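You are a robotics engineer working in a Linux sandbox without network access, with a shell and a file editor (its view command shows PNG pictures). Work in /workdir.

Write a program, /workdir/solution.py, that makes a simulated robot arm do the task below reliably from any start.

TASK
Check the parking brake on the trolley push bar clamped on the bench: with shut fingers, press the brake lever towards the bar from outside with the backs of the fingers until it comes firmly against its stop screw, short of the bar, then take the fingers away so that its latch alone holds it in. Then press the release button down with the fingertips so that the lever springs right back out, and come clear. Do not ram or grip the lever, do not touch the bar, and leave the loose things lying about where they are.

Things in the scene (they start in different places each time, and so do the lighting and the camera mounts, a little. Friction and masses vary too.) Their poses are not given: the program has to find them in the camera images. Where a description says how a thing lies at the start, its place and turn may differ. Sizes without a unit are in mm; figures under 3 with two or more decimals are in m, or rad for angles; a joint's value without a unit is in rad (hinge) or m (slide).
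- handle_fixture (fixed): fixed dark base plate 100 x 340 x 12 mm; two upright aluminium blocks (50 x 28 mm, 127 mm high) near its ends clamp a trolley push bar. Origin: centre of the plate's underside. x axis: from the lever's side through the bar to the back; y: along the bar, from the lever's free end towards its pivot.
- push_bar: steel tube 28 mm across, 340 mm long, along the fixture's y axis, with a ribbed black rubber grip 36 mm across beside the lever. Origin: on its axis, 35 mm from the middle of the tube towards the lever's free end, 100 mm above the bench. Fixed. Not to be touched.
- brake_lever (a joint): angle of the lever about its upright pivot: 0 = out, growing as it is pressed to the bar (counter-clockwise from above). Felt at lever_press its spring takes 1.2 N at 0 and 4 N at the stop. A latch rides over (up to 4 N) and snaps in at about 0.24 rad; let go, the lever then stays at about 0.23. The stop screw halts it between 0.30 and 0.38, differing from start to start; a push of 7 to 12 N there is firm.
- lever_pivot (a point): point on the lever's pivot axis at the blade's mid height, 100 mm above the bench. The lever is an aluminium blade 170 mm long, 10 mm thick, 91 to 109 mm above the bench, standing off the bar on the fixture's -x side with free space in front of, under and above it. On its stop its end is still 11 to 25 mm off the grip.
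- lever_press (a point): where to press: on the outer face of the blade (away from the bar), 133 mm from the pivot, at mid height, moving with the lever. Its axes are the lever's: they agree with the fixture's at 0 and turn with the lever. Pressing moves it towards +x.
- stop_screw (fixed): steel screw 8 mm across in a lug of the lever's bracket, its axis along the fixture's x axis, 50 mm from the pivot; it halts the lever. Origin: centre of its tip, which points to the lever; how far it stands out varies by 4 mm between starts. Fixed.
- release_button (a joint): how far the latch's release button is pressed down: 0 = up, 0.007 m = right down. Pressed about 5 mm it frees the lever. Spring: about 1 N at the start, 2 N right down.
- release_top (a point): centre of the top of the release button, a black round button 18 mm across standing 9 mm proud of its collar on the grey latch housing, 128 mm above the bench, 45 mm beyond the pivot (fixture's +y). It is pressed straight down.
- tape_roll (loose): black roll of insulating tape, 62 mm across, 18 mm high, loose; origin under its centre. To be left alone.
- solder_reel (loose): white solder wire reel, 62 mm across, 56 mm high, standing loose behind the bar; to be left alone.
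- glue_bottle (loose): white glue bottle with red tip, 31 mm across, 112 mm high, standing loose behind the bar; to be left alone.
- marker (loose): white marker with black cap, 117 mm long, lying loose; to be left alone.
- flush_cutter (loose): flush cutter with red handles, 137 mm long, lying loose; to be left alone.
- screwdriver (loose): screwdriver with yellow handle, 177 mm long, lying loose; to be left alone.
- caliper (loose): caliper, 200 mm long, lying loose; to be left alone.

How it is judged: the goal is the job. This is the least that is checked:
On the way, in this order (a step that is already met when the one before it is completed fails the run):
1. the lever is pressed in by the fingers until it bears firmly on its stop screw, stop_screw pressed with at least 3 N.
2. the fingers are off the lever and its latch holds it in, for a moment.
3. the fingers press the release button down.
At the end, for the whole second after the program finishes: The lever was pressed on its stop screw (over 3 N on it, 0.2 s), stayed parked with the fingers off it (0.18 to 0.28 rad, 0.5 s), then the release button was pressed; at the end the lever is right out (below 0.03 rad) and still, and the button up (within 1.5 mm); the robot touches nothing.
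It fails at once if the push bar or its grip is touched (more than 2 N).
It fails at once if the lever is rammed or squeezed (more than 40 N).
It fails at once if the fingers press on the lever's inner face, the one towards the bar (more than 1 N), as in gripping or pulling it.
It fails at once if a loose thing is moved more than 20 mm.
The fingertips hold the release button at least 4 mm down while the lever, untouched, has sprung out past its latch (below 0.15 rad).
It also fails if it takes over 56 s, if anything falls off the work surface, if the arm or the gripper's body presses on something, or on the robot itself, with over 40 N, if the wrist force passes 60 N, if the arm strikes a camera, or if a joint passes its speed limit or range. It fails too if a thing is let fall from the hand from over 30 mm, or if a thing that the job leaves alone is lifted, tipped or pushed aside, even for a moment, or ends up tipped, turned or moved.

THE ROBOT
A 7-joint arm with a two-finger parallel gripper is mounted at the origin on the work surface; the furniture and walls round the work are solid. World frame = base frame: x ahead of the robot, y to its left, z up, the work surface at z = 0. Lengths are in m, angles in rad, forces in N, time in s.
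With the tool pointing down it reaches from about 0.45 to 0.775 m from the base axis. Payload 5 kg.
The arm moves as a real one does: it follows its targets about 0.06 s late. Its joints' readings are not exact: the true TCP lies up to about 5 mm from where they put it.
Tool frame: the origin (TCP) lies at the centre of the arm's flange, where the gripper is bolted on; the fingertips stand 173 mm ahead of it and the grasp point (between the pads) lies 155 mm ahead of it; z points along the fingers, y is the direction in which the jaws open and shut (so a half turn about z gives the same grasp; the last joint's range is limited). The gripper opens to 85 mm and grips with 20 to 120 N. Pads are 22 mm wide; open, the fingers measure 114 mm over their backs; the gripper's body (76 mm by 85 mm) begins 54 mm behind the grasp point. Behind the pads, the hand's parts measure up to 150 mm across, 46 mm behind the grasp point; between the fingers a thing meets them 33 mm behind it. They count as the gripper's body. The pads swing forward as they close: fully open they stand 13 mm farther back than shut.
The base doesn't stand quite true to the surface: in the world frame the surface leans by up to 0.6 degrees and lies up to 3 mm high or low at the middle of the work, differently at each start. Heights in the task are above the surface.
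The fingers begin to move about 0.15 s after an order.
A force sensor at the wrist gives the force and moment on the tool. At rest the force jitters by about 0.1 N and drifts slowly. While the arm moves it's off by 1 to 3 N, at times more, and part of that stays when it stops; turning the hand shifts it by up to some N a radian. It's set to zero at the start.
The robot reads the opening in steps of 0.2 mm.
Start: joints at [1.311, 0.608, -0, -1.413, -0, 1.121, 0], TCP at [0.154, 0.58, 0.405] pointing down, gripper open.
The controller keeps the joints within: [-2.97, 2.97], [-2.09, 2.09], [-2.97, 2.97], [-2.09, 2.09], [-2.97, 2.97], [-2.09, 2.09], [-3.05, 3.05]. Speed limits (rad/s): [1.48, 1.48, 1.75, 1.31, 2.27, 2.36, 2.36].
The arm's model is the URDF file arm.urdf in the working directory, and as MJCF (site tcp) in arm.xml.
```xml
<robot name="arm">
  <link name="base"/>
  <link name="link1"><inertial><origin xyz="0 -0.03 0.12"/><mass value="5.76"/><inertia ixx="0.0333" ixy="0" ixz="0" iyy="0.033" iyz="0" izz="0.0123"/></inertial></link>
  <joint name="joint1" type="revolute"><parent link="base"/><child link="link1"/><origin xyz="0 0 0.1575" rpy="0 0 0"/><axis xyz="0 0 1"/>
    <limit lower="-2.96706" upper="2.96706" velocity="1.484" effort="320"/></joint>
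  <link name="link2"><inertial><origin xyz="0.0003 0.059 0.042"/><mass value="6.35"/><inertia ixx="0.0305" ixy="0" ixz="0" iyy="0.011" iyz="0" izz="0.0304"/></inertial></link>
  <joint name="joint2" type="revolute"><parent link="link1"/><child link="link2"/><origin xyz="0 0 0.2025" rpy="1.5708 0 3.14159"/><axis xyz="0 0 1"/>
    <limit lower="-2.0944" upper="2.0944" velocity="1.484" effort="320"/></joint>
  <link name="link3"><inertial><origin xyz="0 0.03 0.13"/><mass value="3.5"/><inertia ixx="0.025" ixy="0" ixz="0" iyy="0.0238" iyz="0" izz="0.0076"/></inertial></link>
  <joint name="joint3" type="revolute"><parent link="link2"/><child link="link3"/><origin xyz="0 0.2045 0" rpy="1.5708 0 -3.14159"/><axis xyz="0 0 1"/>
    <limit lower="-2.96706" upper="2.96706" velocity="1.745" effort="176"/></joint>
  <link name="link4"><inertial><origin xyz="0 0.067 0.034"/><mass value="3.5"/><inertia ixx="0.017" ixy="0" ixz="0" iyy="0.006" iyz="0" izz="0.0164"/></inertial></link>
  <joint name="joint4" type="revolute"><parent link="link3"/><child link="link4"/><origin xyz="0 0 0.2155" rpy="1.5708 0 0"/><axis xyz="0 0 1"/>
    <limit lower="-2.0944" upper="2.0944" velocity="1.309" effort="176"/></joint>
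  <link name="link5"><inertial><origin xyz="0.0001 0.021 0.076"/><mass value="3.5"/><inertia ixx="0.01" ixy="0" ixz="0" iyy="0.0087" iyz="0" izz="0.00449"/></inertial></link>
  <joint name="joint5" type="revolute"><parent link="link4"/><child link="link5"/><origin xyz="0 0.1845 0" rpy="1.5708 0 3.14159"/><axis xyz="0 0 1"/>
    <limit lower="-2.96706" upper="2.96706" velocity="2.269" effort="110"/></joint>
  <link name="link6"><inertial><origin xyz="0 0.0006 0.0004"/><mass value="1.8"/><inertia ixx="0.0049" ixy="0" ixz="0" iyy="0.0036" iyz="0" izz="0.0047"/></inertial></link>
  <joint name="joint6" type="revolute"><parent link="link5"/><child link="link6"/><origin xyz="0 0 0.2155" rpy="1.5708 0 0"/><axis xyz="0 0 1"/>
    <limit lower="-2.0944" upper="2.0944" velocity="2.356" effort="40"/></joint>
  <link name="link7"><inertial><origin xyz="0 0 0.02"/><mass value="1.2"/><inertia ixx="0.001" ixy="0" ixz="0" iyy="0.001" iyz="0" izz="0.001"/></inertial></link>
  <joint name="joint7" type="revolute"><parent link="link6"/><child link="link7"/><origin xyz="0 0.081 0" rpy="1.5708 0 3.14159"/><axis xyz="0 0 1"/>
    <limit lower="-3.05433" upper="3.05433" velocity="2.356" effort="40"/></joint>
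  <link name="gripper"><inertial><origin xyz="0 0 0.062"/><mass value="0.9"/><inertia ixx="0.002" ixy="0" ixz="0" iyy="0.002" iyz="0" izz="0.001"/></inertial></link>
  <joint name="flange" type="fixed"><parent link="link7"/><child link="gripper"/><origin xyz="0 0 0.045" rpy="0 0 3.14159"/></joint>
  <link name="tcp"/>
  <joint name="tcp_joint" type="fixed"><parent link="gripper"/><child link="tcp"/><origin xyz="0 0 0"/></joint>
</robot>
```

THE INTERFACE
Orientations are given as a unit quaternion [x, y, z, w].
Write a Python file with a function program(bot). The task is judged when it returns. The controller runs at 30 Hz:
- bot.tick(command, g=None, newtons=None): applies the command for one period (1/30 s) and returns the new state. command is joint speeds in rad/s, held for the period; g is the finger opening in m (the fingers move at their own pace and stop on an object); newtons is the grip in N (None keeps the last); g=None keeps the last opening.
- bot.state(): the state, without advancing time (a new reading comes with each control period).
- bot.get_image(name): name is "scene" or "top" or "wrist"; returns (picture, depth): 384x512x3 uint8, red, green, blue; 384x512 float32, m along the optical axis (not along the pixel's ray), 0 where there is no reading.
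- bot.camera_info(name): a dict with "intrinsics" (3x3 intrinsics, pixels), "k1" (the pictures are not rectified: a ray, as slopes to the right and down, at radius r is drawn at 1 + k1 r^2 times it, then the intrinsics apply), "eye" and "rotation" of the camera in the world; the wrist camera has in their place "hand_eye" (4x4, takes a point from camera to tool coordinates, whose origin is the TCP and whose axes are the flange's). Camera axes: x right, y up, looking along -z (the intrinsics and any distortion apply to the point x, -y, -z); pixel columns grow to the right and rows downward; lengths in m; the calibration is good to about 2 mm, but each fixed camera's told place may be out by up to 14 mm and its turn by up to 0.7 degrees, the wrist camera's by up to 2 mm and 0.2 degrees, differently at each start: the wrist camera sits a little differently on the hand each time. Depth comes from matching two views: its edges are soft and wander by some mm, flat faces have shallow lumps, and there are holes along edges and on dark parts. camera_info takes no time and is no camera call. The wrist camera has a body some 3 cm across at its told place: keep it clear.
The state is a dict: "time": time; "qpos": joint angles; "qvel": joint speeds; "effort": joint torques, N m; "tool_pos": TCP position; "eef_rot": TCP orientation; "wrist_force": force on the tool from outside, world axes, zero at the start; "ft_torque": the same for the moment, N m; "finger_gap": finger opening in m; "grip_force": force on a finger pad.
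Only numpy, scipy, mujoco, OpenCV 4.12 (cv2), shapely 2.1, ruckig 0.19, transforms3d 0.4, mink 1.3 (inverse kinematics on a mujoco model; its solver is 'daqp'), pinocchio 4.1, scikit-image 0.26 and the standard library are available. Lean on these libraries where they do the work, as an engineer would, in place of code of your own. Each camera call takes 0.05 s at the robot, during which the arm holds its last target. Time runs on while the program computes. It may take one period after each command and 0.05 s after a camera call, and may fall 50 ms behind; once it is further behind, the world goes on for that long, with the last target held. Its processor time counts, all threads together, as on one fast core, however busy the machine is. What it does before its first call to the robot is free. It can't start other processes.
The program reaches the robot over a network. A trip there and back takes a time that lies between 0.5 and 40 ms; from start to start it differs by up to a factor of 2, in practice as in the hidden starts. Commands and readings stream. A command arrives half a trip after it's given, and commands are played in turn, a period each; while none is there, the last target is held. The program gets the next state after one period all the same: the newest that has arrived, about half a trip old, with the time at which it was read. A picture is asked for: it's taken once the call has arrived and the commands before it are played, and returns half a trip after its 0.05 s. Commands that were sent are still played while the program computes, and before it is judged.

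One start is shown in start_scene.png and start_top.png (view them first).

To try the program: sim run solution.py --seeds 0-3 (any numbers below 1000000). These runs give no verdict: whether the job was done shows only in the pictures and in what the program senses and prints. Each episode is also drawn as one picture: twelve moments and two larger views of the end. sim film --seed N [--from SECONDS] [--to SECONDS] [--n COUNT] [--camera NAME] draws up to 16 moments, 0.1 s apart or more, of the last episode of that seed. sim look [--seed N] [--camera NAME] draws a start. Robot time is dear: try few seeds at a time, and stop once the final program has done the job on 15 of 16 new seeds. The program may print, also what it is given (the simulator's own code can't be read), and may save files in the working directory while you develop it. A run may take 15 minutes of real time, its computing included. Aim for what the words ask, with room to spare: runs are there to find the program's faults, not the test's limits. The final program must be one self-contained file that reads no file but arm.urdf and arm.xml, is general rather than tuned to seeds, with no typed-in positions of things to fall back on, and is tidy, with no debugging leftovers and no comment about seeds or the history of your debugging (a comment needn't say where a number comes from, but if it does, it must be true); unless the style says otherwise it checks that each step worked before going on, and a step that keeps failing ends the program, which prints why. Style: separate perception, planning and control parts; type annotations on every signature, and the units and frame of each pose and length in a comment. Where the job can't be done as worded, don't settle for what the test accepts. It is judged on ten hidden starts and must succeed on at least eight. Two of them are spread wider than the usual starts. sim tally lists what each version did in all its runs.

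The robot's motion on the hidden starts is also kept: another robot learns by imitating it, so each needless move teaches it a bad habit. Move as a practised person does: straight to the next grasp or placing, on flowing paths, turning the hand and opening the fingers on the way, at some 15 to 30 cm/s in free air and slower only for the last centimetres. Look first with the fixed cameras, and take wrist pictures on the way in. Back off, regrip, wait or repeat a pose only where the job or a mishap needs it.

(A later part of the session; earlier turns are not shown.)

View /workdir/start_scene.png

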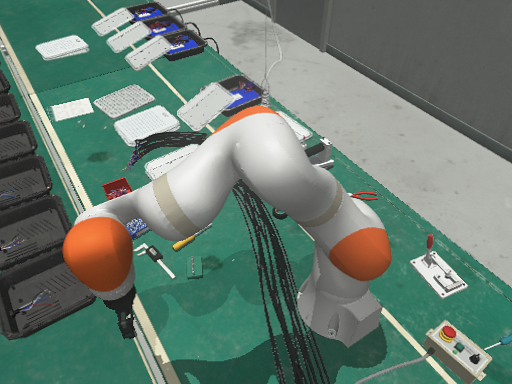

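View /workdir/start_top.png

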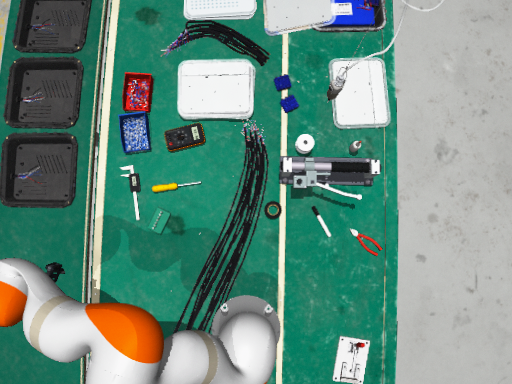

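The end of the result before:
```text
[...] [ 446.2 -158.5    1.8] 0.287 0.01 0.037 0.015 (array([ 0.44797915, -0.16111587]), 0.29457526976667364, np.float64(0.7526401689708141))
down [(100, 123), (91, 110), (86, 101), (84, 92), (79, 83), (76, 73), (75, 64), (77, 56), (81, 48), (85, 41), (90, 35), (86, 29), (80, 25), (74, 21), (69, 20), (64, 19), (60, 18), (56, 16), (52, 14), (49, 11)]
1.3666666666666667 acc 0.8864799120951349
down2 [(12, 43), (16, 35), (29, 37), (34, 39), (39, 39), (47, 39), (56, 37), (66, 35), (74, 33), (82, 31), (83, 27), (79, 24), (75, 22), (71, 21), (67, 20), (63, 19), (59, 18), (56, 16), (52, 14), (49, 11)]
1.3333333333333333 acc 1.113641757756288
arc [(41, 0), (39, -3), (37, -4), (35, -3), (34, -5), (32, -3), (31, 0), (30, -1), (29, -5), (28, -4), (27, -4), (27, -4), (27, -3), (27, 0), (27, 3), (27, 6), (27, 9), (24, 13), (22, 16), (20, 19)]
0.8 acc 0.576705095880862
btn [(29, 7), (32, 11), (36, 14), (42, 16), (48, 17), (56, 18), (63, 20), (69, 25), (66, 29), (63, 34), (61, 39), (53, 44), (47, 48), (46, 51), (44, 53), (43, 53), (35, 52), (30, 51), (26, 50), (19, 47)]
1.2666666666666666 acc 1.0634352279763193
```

```bash
cd /workdir; cat > dev/wrap_tail.py <<'E'

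_program = program
def program(bot):
    import pickle, time
    log = {'ticks': [], 'imgs': [], 'fix': []}
    class Rec:
        def tick(s, c, g=None, newtons=None):
            st = bot.tick(c, g=g, newtons=newtons); log['ticks'].append((np.array(c), st, arms[0].pose.copy(), arms[0].force_zero.copy())); return st
        def state(s): return bot.state()
        def camera_info(s, n): return bot.camera_info(n)
        def get_image(s, n):
            r = bot.get_image(n); log['imgs'].append((n, r, bot.camera_info(n), bot.state())); return r
    arms = []
    init = Arm.__init__
    def ini(s, b): arms.append(s); init(s, b)
    Arm.__init__ = ini
    global locate_fixture
    lf = locate_fixture
    def lf2(*a, **k):
        f = lf(*a, **k); log['fix'].append((f.origin, f.yaw)); print(np.round(f.origin, 4), round(f.yaw, 3)); return f
    locate_fixture = lf2
    try: _program(Rec())
    finally: pickle.dump(log, open(f'data/run_{log["fix"][0][0][0]:.4f}_{log["fix"][0][0][1]:.4f}.pkl' if log['fix'] else 'data/run_fail.pkl', 'wb'))
E
cat > dev/go.sh <<'E'
cd /workdir; cat solution.py dev/wrap_tail.py > dev/wrapped.py; sim run dev/wrapped.py --seeds $1
E
cat > dev/plot.py <<'E'
import pickle,sys,glob,os,numpy as np
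from scipy.spatial.transform import Rotation as Rot
f=sorted(glob.glob('data/run_*'),key=os.path.getmtime)[-int(sys.argv[1])]
d=pickle.load(open(f,'rb')); o,yaw=d['fix'][1]; R=Rot.from_euler('z',yaw).as_matrix()
t0,t1,stp=float(sys.argv[2]),float(sys.argv[3]),int(sys.argv[4])
for c,s,p,z in d['ticks'][::stp]:
    if t0<s['time']<t1:
        tip=s['tool_pos']+.173*Rot.from_quat(s['eef_rot']).as_matrix()[:,2]
        print(f"{s['time']:.2f} ang {p[3]-yaw+np.pi/2+.17:.3f}",np.round((p[:3]-o)@R*1000,1),np.round((tip-o)@R*1000,1),np.round((s['wrist_force']-z)@R,1),s['finger_gap'],round(s['grip_force'],1))
E
bash dev/go.sh 1-1; python dev/plot.py 1 4 30 2
```

```text
seed 1: ran (18.58 s, 0.11 s of it while the program computed)
  peaks (forces smoothed over 0.04 s; joint_speed as a share of its limit): {'wrist_N': 10.3, 'joint_speed': 0.38}
  printed:
    [ 0.434  -0.1452 -0.008 ] 0.295
    [ 0.4473 -0.1578  0.0019] 0.286
    lever pressed to 0.348 rad; let go, it stands at 0.195 rad
    button pressed None; the lever stands at -0.025 rad
    brake checked
seed 1 drawn, picture: /workdir/pics/film_3_1.png
1 run
4.01 ang 0.173 [-11.   57.5 217.2] [ -9.9  60.  217.9] [-0.5  2.4 -0.5] 0.0 0.0
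4.08 ang 0.166 [-13.3  52.4 215.7] [-11.   57.5 217.2] [-0.1  2.8  0. ] 0.0 0.0
4.14 ang 0.155 [-16.8  44.5 213.4] [-13.2  52.4 215.8] [0.5 2.6 0.8] 0.0 0.0
4.21 ang 0.140 [-21.4  34.1 210. ] [-16.6  44.7 213.4] [0.3 1.6 0.3] 0.0 0.0
4.28 ang 0.122 [-27.2  21.2 205.4] [-21.2  34.4 210.1] [1.  2.  0.4] 0.0 0.0
4.34 ang 0.100 [-33.8   6.3 199.6] [-26.9  21.5 205.6] [0.1 1.5 1.4] 0.0 0.0
4.41 ang 0.078 [-40.7  -9.2 192.8] [-33.4   6.7 199.8] [-0.8  2.   2.1] 0.0 0.0
4.47 ang 0.057 [-47.4 -24.4 185.2] [-40.3  -8.8 193. ] [-0.4  1.2  0.8] 0.0 0.0
4.54 ang 0.036 [-53.8 -39.3 176.6] [-47.1 -24.1 185.4] [0.7 0.6 1.7] 0.0 0.0
4.61 ang 0.015 [-60.  -53.7 167.1] [-53.6 -39.  176.9] [0.5 0.2 1.4] 0.0 0.0
4.67 ang -0.004 [-65.7 -67.5 156.4] [-59.7 -53.4 167.3] [-0.4 -0.8 -0.1] 0.0 0.0
4.74 ang -0.023 [-70.8 -80.4 144.4] [-65.5 -67.2 156.7] [0.5 0.7 0.6] 0.0 0.0
4.81 ang -0.039 [-75.  -92.2 131. ] [-70.6 -80.2 144.7] [-0.9  0.8  1.2] 0.0 0.0
4.88 ang -0.052 [ -77.7 -101.8  117.2] [-74.8 -91.9 131.5] [-0.3  0.2  0.9] 0.0 0.0
4.94 ang -0.061 [ -78.5 -108.7  104.3] [ -77.6 -101.5  117.7] [-1.4 -0.3  0.1] 0.0 0.0
5.01 ang -0.067 [ -77.5 -113.    93.7] [ -78.6 -108.5  104.8] [-1.8  0.1 -0.2] 0.0 0.0
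5.08 ang -0.069 [ -75.1 -115.6   85.9] [ -77.7 -112.9   94.1] [-1.7  0.9 -1.2] 0.0 0.0
5.14 ang -0.070 [ -71.9 -117.    81.6] [ -75.3 -115.4   86.2] [-0.5  0.3 -0.9] 0.0 0.0
5.21 ang -0.070 [ -69.  -117.8   80.1] [ -72.3 -116.8   81.8] [-0.1  1.2 -1.3] 0.0 0.0
5.28 ang -0.062 [ -66.8 -118.6   80. ] [ -69.3 -117.6   80.1] [ 0.3 -0.   0.3] 0.0 0.0
5.34 ang -0.046 [ -64.9 -119.7   80. ] [ -66.9 -118.5   79.9] [-0.4  0.2  1.2] 0.0 0.0
5.41 ang -0.031 [ -63.  -120.7   80. ] [ -65.  -119.6   80. ] [-0.6  0.1  0.8] 0.0 0.0
5.47 ang -0.015 [ -61.1 -121.6   80. ] [ -63.1 -120.6   80. ] [-1.5  1.3  1.2] -0.0 0.7
5.54 ang 0.001 [ -59.2 -122.6   80. ] [ -61.3 -121.5   80. ] [-0.7  1.2  1.9] -0.0 0.7
5.61 ang 0.016 [ -57.3 -123.5   80. ] [ -59.4 -122.4   79.9] [-2.   2.4  1.2] -0.0 1.0
5.67 ang 0.032 [ -55.3 -124.4   80. ] [ -57.5 -123.3   79.9] [-1.7  2.4  1.4] -0.0 1.0
5.74 ang 0.048 [ -53.4 -125.2   80. ] [ -55.5 -124.2   79.9] [-2.1  3.   1.5] -0.0 1.0
5.81 ang 0.064 [ -51.4 -126.1   80. ] [ -53.6 -125.    79.9] [-2.6  2.3  1. ] -0.0 1.1
5.88 ang 0.079 [ -49.4 -126.9   80. ] [ -51.6 -125.8   79.9] [-2.5  2.8  1.3] -0.0 1.2
5.94 ang 0.095 [ -47.4 -127.6   80. ] [ -49.6 -126.6   79.9] [-2.7  2.7  0.9] -0.0 1.2
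6.01 ang 0.111 [ -45.4 -128.4   80. ] [ -47.6 -127.4   79.9] [-2.8  2.4  1.3] -0.0 1.2
6.08 ang 0.127 [ -43.4 -129.    80. ] [ -45.6 -128.1   79.9] [-2.2  1.7  1.7] -0.0 1.2
6.14 ang 0.142 [ -41.3 -129.7   80. ] [ -43.6 -128.8   79.9] [-2.3  2.7  0.9] -0.0 1.2
6.21 ang 0.158 [ -39.3 -130.3   80. ] [ -41.6 -129.5   79.9] [-2.9  2.7  1.2] -0.0 1.2
6.28 ang 0.174 [ -37.2 -130.9   80. ] [ -39.6 -130.1   79.9] [-2.8  2.4  1.1] -0.0 1.2
6.34 ang 0.189 [ -35.2 -131.5   80. ] [ -37.5 -130.7   79.9] [-3.   2.1  0.3] -0.0 1.0
6.41 ang 0.205 [ -33.1 -132.1   80. ] [ -35.4 -131.3   79.9] [-1.9  2.1  1.3] -0.0 1.0
6.47 ang 0.221 [ -31.  -132.6   80. ] [ -33.4 -131.8   79.9] [-2.8  1.9  0.3] -0.0 1.4
6.54 ang 0.237 [ -28.9 -133.    80. ] [ -31.4 -132.3   79.9] [-3.2  3.1  0.9] -0.0 1.5
6.61 ang 0.252 [ -26.8 -133.5   80. ] [ -29.3 -132.7   79.9] [-3.6  3.   0.5] -0.0 1.5
6.67 ang 0.267 [ -24.9 -133.8   80. ] [ -27.2 -133.2   79.9] [-4.2  2.3  1.1] -0.0 1.6
6.74 ang 0.274 [ -24. -134.   80.] [ -25.3 -133.5   79.9] [-3.6  1.9  1.3] -0.0 1.6
6.81 ang 0.277 [ -23.6 -134.1   80. ] [ -24.3 -133.7   79.9] [-3.2  2.7  0.5] -0.0 1.6
6.88 ang 0.280 [ -23.2 -134.1   80. ] [ -23.9 -133.8   79.9] [-3.4  2.6  0.9] -0.0 1.6
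6.94 ang 0.283 [ -22.8 -134.2   80. ] [ -23.5 -133.9   79.9] [-3.6  2.8  0.9] -0.0 1.6
7.01 ang 0.286 [ -22.4 -134.3   80. ] [ -23.1 -134.    79.9] [-3.7  2.5  0.9] -0.0 1.6
7.08 ang 0.289 [ -22.  -134.4   80. ] [ -22.7 -134.    79.9] [-3.7  2.5  1.1] -0.0 1.6
7.14 ang 0.292 [ -21.6 -134.4   80. ] [ -22.3 -134.1   79.9] [-3.9  2.8  0.9] -0.0 1.6
7.21 ang 0.295 [ -21.2 -134.5   80. ] [ -21.9 -134.1   79.9] [-4.2  2.6  0.6] -0.0 1.6
7.28 ang 0.297 [ -20.8 -134.5   80. ] [ -21.5 -134.2   79.9] [-4.   2.4  0.6] -0.0 1.6
7.34 ang 0.300 [ -20.4 -134.6   80. ] [ -21.1 -134.3   79.9] [-4.4  2.8  1. ] -0.0 1.6
7.41 ang 0.303 [ -20.  -134.7   80. ] [ -20.7 -134.3   79.9] [-4.3  2.5  1. ] -0.0 1.6
7.47 ang 0.306 [ -19.6 -134.7   80. ] [ -20.3 -134.4   79.9] [-4.3  2.5  1.2] -0.0 1.7
7.54 ang 0.309 [ -19.2 -134.8   80. ] [ -20.  -134.5   79.9] [-4.5  2.6  1. ] -0.0 1.7
7.61 ang 0.312 [ -18.8 -134.8   80. ] [ -19.6 -134.5   79.9] [-4.2  2.7  0.5] -0.0 1.7
7.67 ang 0.315 [ -18.5 -134.9   80. ] [ -19.2 -134.6   79.9] [-4.1  2.2  0.8] -0.0 1.7
7.74 ang 0.318 [ -18.1 -134.9   80. ] [ -18.8 -134.6   79.9] [-4.1  2.4  1.3] -0.0 1.7
7.81 ang 0.321 [ -17.7 -135.    80. ] [ -18.4 -134.7   79.9] [-4.1  2.8  1.3] -0.0 1.7
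7.88 ang 0.323 [ -17.3 -135.    80. ] [ -18.  -134.7   79.9] [-4.   2.8  0.7] -0.0 1.7
7.94 ang 0.326 [ -16.9 -135.1   80. ] [ -17.6 -134.8   79.9] [-4.   2.4  1.1] -0.0 1.7
8.01 ang 0.329 [ -16.5 -135.1   80. ] [ -17.3 -134.8   79.8] [-4.2  2.8  1.1] -0.0 1.7
8.07 ang 0.332 [ -16.1 -135.2   80. ] [ -16.8 -134.8   79.8] [-4.4  3.1  1.1] -0.0 1.7
8.14 ang 0.335 [ -15.7 -135.2   80. ] [ -16.5 -134.9   79.8] [-4.1  2.5  1.2] -0.0 1.8
8.21 ang 0.338 [ -15.3 -135.3   80. ] [ -16.1 -135.    79.8] [-4.2  2.8  0.6] -0.0 1.8
8.28 ang 0.341 [ -14.9 -135.3   80. ] [ -15.7 -135.    79.9] [-4.7  2.7  0.9] -0.0 1.8
8.34 ang 0.344 [ -14.5 -135.4   80. ] [ -15.3 -135.1   79.8] [-4.4  2.3  0.7] -0.0 1.8
8.41 ang 0.346 [ -14.2 -135.4   80. ] [ -15.  -135.1   79.8] [-6.3  2.6  1.2] -0.0 2.8
8.47 ang 0.348 [ -14.  -135.4   80. ] [ -14.8 -135.1   79.8] [-8.8  2.7  1.9] -0.0 4.0
8.54 ang 0.348 [ -13.9 -135.4   80. ] [ -14.7 -135.1   79.8] [-10.1   2.9   2.6] -0.0 4.5
8.61 ang 0.348 [ -13.9 -135.4   80. ] [ -14.7 -135.1   79.8] [-10.3   3.    2.9] -0.0 4.6
8.68 ang 0.348 [ -13.9 -135.4   80. ] [ -14.7 -135.1   79.8] [-10.3   3.    2.9] -0.0 4.6
8.74 ang 0.348 [ -13.9 -135.4   80. ] [ -14.7 -135.1   79.8] [-10.1   2.9   2.9] -0.0 4.5
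8.81 ang 0.348 [ -13.9 -135.4   80. ] [ -14.7 -135.1   79.8] [-10.1   3.    2.8] -0.0 4.5
8.88 ang 0.348 [ -13.9 -135.4   80. ] [ -14.7 -135.1   79.8] [-10.2   2.9   2.8] -0.0 4.5
8.94 ang 0.348 [ -13.9 -135.4   80. ] [ -14.7 -135.1   79.8] [-10.2   2.8   2.8] -0.0 4.5
9.01 ang 0.348 [ -14.  -135.4   80. ] [ -14.7 -135.1   79.8] [-10.2   2.9   2.8] -0.0 4.5
9.07 ang 0.343 [ -14.7 -135.3   80. ] [ -14.8 -135.2   79.8] [-9.4  2.4  2.5] -0.0 4.2
9.14 ang 0.326 [ -17.  -135.1   80. ] [ -15.3 -135.1   79.8] [-3.6  1.8  1.5] -0.0 1.8
9.21 ang 0.302 [ -20.2 -134.6   80. ] [ -17.3 -134.8   79.8] [-3.1  1.6  1. ] -0.0 1.7
9.28 ang 0.277 [ -23.5 -134.1   80. ] [ -20.4 -134.4   79.9] [-3.6  1.8  0.2] -0.0 1.6
9.34 ang 0.253 [ -26.7 -133.5   80. ] [ -23.7 -134.    79.9] [-3.9  0.6  0.3] -0.0 1.5
9.41 ang 0.229 [ -30.  -132.8   80. ] [ -26.9 -133.4   79.9] [-3.3  1.  -0.6] -0.0 1.5
9.47 ang 0.204 [ -33.2 -132.    80. ] [ -30.1 -132.7   79.9] [-3.4  0.   0. ] -0.0 1.4
9.54 ang 0.180 [ -36.4 -131.2   80. ] [ -33.4 -132.    79.9] [-3.   0.1  0.6] -0.0 1.4
9.61 ang 0.180 [ -40.3 -131.1   81.5] [ -36.5 -131.3   80.1] [0.1 1.  1. ] -0.0 0.0
9.68 ang 0.180 [ -43.7 -130.3   86. ] [ -40.3 -130.9   81.6] [ 0.1 -0.2 -0.3] 0.0 0.0
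9.74 ang 0.180 [ -46.2 -127.7   93.9] [ -43.8 -130.1   86. ] [-0.2 -0.8  0.3] 0.0 0.0
9.81 ang 0.179 [ -47.2 -122.3  104.3] [ -46.2 -127.5   93.6] [-0.1 -1.7  1.4] 0.0 0.0
9.88 ang 0.179 [ -46.4 -113.2  116.2] [ -47.3 -122.3  104. ] [-0.8 -1.7  1.4] 0.0 0.0
9.94 ang 0.178 [ -43.9 -100.6  128.1] [ -46.5 -113.4  115.8] [-1.  -1.5  0.5] 0.0 0.0
10.01 ang 0.177 [-40.1 -85.6 138.6] [ -44.  -101.   127.7] [-0.3 -0.7  2.2] 0.0 0.0
10.07 ang 0.176 [-35.6 -69.4 147.1] [-40.2 -86.2 138.2] [ 0.7 -0.6  2.3] 0.0 0.0
10.14 ang 0.176 [-30.6 -52.5 153.6] [-35.6 -70.  146.8] [ 0.6 -1.4  3.1] 0.0 0.0
10.21 ang 0.175 [-25.3 -35.  158.4] [-30.6 -53.  153.5] [-0.1 -0.9  3.5] 0.0 0.0
10.28 ang 0.174 [-19.7 -17.3 161.3] [-25.3 -35.6 158.3] [-0.2 -1.8  3.2] 0.0 0.0
10.34 ang 0.173 [-14.2   0.4 162.3] [-19.7 -17.9 161.3] [ 0.6 -1.6  2.5] 0.0 0.0
10.41 ang 0.172 [ -9.1  16.5 160.9] [-14.2  -0.3 162.2] [0.  0.  1.8] 0.0 0.0
10.47 ang 0.171 [ -4.9  29.6 157.4] [ -9.1  15.9 160.9] [1.  0.5 1.9] 0.0 0.0
10.54 ang 0.170 [ -2.   38.7 152.3] [ -4.9  29.  157.6] [-0.2  1.1  0.8] 0.0 0.0
10.61 ang 0.170 [ -0.5  43.5 146.4] [ -2.   38.3 152.5] [1.3 1.3 1. ] 0.0 0.0
10.68 ang 0.170 [ -0.   44.9 142. ] [ -0.4  43.4 146.7] [-0.3  1.3  0.9] 0.0 0.0
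10.74 ang 0.170 [ -0.   45.  140.3] [  0.   45.  142.3] [0.2 0.8 0. ] 0.0 0.0
10.81 ang 0.170 [ -0.  45. 140.] [-1.000e-01  4.520e+01  1.403e+02] [-0.3  0.5  0.6] 0.0 0.0
10.94 ang 0.170 [ -0.   45.  139.7] [ -0.  45. 140.] [ 0.2 -0.5  1.1] 0.0 0.0
11.01 ang 0.170 [ -0.   45.  138.1] [  0.   45.  139.7] [ 0.  -0.6  1.3] 0.0 0.0
11.07 ang 0.170 [ -0.   45.  135.4] [1.000e-01 4.490e+01 1.381e+02] [-0.4 -0.3  1.9] 0.0 0.0
11.14 ang 0.170 [ -0.   45.  132.7] [  0.   45.  135.5] [ 0.  -0.6  0.4] 0.0 0.0
11.21 ang 0.170 [ -0.  45. 130.] [  0.   45.  132.8] [-0.2 -0.7  1.1] 0.0 0.0
11.28 ang 0.170 [ -0.   45.  127.5] [  0.   45.  130.1] [ 0.1 -0.3  0.7] 0.0 0.0
11.34 ang 0.170 [ -0.   45.  126.2] [ -0.   45.  127.6] [0.1 0.1 0.5] 0.0 0.0
11.41 ang 0.170 [ -0.   45.  125.9] [ -0.   45.  126.3] [ 0.  -0.4  2.5] 0.0 1.2
11.47 ang 0.170 [ -0.   45.  125.6] [ -0.   45.  125.9] [-0.1 -0.8  1.3] 0.0 0.3
11.54 ang 0.170 [ -0.   45.  125.3] [ -0.   45.  125.6] [-0.1 -0.7  1. ] 0.0 0.0
11.61 ang 0.170 [ -0.  45. 125.] [  0.   45.  125.3] [-0.1 -0.6  0.8] 0.0 0.0
11.68 ang 0.170 [ -0.   45.  124.6] [  0.  45. 125.] [-0.1 -0.9  1.9] 0.0 0.8
11.74 ang 0.170 [ -0.   45.  124.4] [  0.   45.  124.7] [-0.1 -0.7  1.9] 0.0 0.6
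11.81 ang 0.170 [ -0.   45.  124.1] [  0.   45.  124.4] [-0.4 -0.5  1.9] 0.0 0.6
11.88 ang 0.170 [ -0.   45.  123.8] [  0.   45.  124.1] [-0.5 -0.6  2. ] 0.0 0.7
11.94 ang 0.170 [ -0.   45.  123.6] [  0.   45.  123.9] [-0.3 -0.8  2.2] 0.0 0.7
12.01 ang 0.170 [ -0.   45.  123.3] [  0.   45.  123.6] [-0.2 -1.   2. ] 0.0 0.7
12.07 ang 0.170 [ -0.  45. 123.] [  0.   45.  123.3] [-0.2 -0.6  2. ] 0.0 0.7
12.14 ang 0.170 [ -0.   45.  122.8] [  0.   45.  123.1] [-0.3 -0.5  2.1] 0.0 0.7
12.21 ang 0.170 [ -0.   45.  122.5] [ -0.   45.  122.8] [-0.3 -0.5  2.3] 0.0 0.7
12.28 ang 0.170 [ -0.   45.  122.3] [  0.   45.  122.5] [-0.4 -0.5  2.2] 0.0 0.8
12.34 ang 0.170 [ -0.  45. 122.] [  0.   45.  122.3] [-0.4 -0.7  2.4] 0.0 0.8
12.41 ang 0.170 [ -0.   45.  121.8] [  0.   45.  122.1] [-0.6 -0.6  2.6] 0.0 0.8
12.47 ang 0.170 [ -0.   45.  121.6] [ -0.   45.  121.8] [-0.6 -0.4  2.6] 0.0 0.8
12.54 ang 0.170 [ -0.   45.  121.3] [ -0.   45.  121.6] [-0.6 -0.3  2.8] 0.0 0.8
12.61 ang 0.170 [ -0.   45.  121.1] [ -0.   45.  121.4] [-0.5 -0.2  2.8] 0.0 0.8
12.68 ang 0.170 [ -0.   45.  120.9] [ -0.   45.  121.2] [-0.5 -0.1  3.1] 0.0 0.8
12.74 ang 0.170 [ -0.   45.  120.7] [  0.  45. 121.] [-0.8 -0.3  3. ] 0.0 0.9
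12.81 ang 0.170 [ -0.   45.  120.5] [ -0.   45.  120.8] [-0.7 -0.1  2.8] 0.0 0.9
12.88 ang 0.170 [ -0.   45.  120.3] [ -0.   45.  120.6] [-0.5 -0.2  2.9] 0.0 0.9
12.94 ang 0.170 [ -0.   45.  120.2] [  0.   45.  120.4] [-1.4  0.4  9.2] 0.0 4.0
13.01 ang 0.170 [ -0.   45.  120.5] [  0.   45.  120.4] [-1.9  0.4  9.9] 0.0 4.4
13.07 ang 0.170 [ -0.   45.  120.6] [ -0.   45.  120.6] [-1.   0.3  3.5] 0.0 1.2
13.14 ang 0.170 [ -0.   45.  120.5] [ -0.   45.  120.6] [-0.9  0.1  3. ] 0.0 0.9
13.21 ang 0.170 [ -0.   45.  120.3] [ -0.   45.  120.5] [-0.9 -0.1  5.1] 0.0 2.0
13.28 ang 0.170 [ -0.   45.  120.3] [  0.   45.  120.4] [-1.6  0.5  9.8] 0.0 4.4
13.34 ang 0.170 [ -0.   45.  120.5] [ -0.   45.  120.4] [-1.5  0.5  8. ] 0.0 3.5
13.41 ang 0.170 [ -0.   45.  120.6] [ -0.   45.  120.6] [-0.9 -0.1  2.7] 0.0 0.9
13.47 ang 0.170 [ -0.   45.  120.4] [ -0.   45.  120.6] [-0.9 -0.1  2.9] 0.0 0.9
13.54 ang 0.170 [ -0.   45.  120.2] [  0.   45.  120.4] [-1.2  0.3  7.7] 0.0 3.3
13.61 ang 0.170 [ -0.   45.  120.4] [  0.   45.  120.4] [-1.5  0.4  9.9] 0.0 4.5
13.68 ang 0.170 [ -0.   45.  120.6] [ -0.   45.  120.5] [-1.2  0.2  5.1] 0.0 2.0
13.74 ang 0.170 [ -0.   45.  120.5] [ -0.   45.  120.6] [-0.7 -0.   2.8] 0.0 0.9
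13.81 ang 0.170 [ -0.   45.  120.2] [ -0.   45.  120.5] [-0.7 -0.2  4.7] 0.0 2.0
13.88 ang 0.170 [ -0.   45.  120.3] [  0.   45.  120.4] [-1.4  0.5 10.1] 0.0 4.6
13.94 ang 0.170 [ -0.   45.  120.5] [ -0.   45.  120.4] [-1.6  0.7  8.4] 0.0 3.9
14.01 ang 0.170 [ -0.   45.  120.6] [ -0.   45.  120.6] [-0.7  0.   2.5] 0.0 0.9
14.07 ang 0.170 [ -0.   45.  120.4] [ -0.   45.  120.6] [-0.7  0.1  2.8] 0.0 0.9
14.14 ang 0.170 [ -0.   45.  120.2] [  0.   45.  120.4] [-1.1  0.3  7.5] 0.0 3.3
14.21 ang 0.170 [ -0.   45.  120.4] [  0.   45.  120.4] [-1.6  0.7 10.4] 0.0 4.8
14.28 ang 0.170 [ -0.   45.  120.6] [ -0.   45.  120.5] [-1.3  0.4  5.4] 0.0 2.3
14.34 ang 0.170 [ -0.   45.  120.5] [ -0.   45.  120.6] [-0.9  0.1  2.8] 0.0 0.9
14.41 ang 0.170 [ -0.   45.  120.3] [  0.   45.  120.5] [-0.9  0.1  3.8] 0.0 1.6
14.47 ang 0.170 [ -0.   45.  120.2] [  0.   45.  120.4] [-1.6  0.7  9.4] 0.0 4.4
14.54 ang 0.170 [ -0.   45.  120.5] [  0.   45.  120.4] [-1.8  0.7  9.3] 0.0 4.3
14.61 ang 0.170 [ -0.   45.  120.6] [ -0.   45.  120.6] [-1.   0.3  3.2] 0.0 1.2
14.68 ang 0.170 [ -0.   45.  120.4] [ -0.   45.  120.6] [-0.7  0.1  2.5] 0.0 0.9
14.74 ang 0.170 [ -0.   45.  120.2] [  0.   45.  120.5] [-1.1  0.1  6.5] 0.0 2.9
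14.81 ang 0.170 [ -0.   45.  120.3] [  0.   45.  120.4] [-1.7  0.6 10.7] 0.0 5.0
14.88 ang 0.170 [ -0.   45.  120.6] [ -0.   45.  120.5] [-1.5  0.5  6.8] 0.0 3.0
14.94 ang 0.170 [ -0.   45.  120.5] [ -0.   45.  120.6] [-1.   0.2  2.5] 0.0 0.9
15.01 ang 0.170 [ -0.   45.  120.3] [  0.   45.  120.6] [-0.8 -0.2  2.7] 0.0 0.9
15.07 ang 0.170 [ -0.   45.  120.2] [  0.   45.  120.4] [-1.4  0.4  8.7] 0.0 4.0
15.14 ang 0.170 [ -0.   45.  120.4] [  0.   45.  120.4] [-1.9  0.5 10.2] 0.0 4.7
15.21 ang 0.170 [ -0.   45.  120.6] [ -0.   45.  120.5] [-1.4  0.1  3.8] 0.0 1.6
15.28 ang 0.170 [ -0.   45.  120.4] [ -0.   45.  120.6] [-1.   0.1  2.5] 0.0 0.9
15.34 ang 0.170 [ -0.   45.  120.2] [  0.   45.  120.5] [-0.9 -0.1  5.1] 0.0 2.3
15.41 ang 0.170 [ -0.   45.  120.3] [  0.   45.  120.4] [-1.8  0.5 11. ] 0.0 5.2
15.47 ang 0.170 [ -0.   45.  120.6] [ -0.   45.  120.4] [-1.8  0.4  8.3] 0.0 3.8
15.54 ang 0.170 [ -0.   45.  120.6] [ -0.   45.  120.6] [-0.9 -0.1  2.3] 0.0 0.9
15.61 ang 0.170 [ -0.   45.  120.4] [ -0.   45.  120.6] [-0.9 -0.1  2.4] 0.0 0.9
15.68 ang 0.170 [ -0.   45.  120.2] [  0.   45.  120.4] [-1.4  0.1  7.3] 0.0 3.4
15.74 ang 0.170 [ -0.   45.  120.3] [  0.   45.  120.3] [-2.   0.7 11.1] 0.0 5.3
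15.81 ang 0.170 [ -0.   45.  120.6] [ -0.   45.  120.5] [-1.6  0.4  5.7] 0.0 2.7
15.88 ang 0.170 [ -0.   45.  120.5] [ -0.   45.  120.6] [-1.1 -0.1  2.4] 0.0 0.9
15.94 ang 0.170 [ -0.   45.  120.3] [  0.   45.  120.5] [-0.9 -0.2  3.6] 0.0 1.5
16.01 ang 0.170 [ -0.   45.  120.2] [  0.   45.  120.4] [-2.   0.3 10. ] 0.0 4.7
16.07 ang 0.170 [ -0.   45.  120.5] [  0.   45.  120.4] [-2.3  0.4  9.4] 0.0 4.4
16.14 ang 0.170 [ -0.   45.  120.6] [ -0.   45.  120.6] [-1.4 -0.1  2.5] 0.0 1.0
16.21 ang 0.170 [ -0.   45.  120.4] [ -0.   45.  120.6] [-1.3 -0.2  2.5] 0.0 0.9
16.27 ang 0.170 [ -0.   45.  120.2] [  0.   45.  120.5] [-1.3  0.2  6.6] 0.0 3.0
16.34 ang 0.170 [ -0.   45.  120.3] [  0.   45.  120.4] [-2.1  0.5 10.9] 0.0 5.1
16.41 ang 0.170 [ -0.   45.  120.6] [ -0.   45.  120.5] [-1.9  0.4  6.7] 0.0 3.0
16.48 ang 0.170 [ -0.   45.  120.7] [ -0.   45.  120.6] [-1.2 -0.1  2.5] 0.0 0.9
16.54 ang 0.170 [  0.   45.  121.5] [ -0.   45.  120.7] [-1.1 -0.2  2.2] 0.0 0.9
16.61 ang 0.170 [ -0.   45.  124.6] [ -0.   45.  121.6] [-0.2 -0.7  1.4] 0.0 0.8
16.68 ang 0.170 [ -0.   45.  130.9] [-1.000e-01  4.500e+01  1.247e+02] [ 0.1 -1.1  1. ] -0.0 0.6
16.74 ang 0.170 [  0.   45.  140.2] [-1.000e-01  4.510e+01  1.308e+02] [ 0.2  0.3 -0.4] -0.0 0.0
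16.81 ang 0.170 [ -0.   45.  151.4] [-1.000e-01  4.510e+01  1.399e+02] [-0.3 -0.1 -0.4] 0.0 0.0
16.88 ang 0.170 [ -0.  45. 163.] [-1.00e-01  4.50e+01  1.51e+02] [-0.3 -0.2  0. ] 0.0 0.0
16.94 ang 0.170 [ -0.   45.  173.4] [  0.   45.  162.6] [ 0.4 -0.8  2.5] 0.0 0.0
17.01 ang 0.170 [ -0.   45.  181.3] [1.00e-01 4.49e+01 1.73e+02] [ 0.2 -0.9  2.1] 0.0 0.0
17.07 ang 0.170 [ -0.  45. 186.] [1.00e-01 4.49e+01 1.81e+02] [-0.3 -0.6  1.5] 0.0 0.0
17.14 ang 0.170 [ -0.   45.  187.7] [  0.2  44.9 185.8] [-0.2 -0.1  1.9] 0.0 0.0
17.21 ang 0.170 [ -0.  45. 188.] [1.000e-01 4.490e+01 1.878e+02] [-0.1  0.   1.1] 0.0 0.0
```

View /workdir/pics/film_3_1.png

```bash
cd /workdir; cat > dev/imgs.py <<'E'
import pickle,sys,glob,os,numpy as np,cv2
rows=[]
for f in sorted(glob.glob('data/run_*'),key=os.path.getmtime)[-int(sys.argv[1]):]:
    d=pickle.load(open(f,'rb')); rows.append(np.hstack([i[1][0][...,::-1] for i in d['imgs'] if i[0]=='wrist'][-3:]))
cv2.imwrite('pics/m.png',np.vstack(rows))
E
python dev/imgs.py 1
```

View /workdir/pics/m.png

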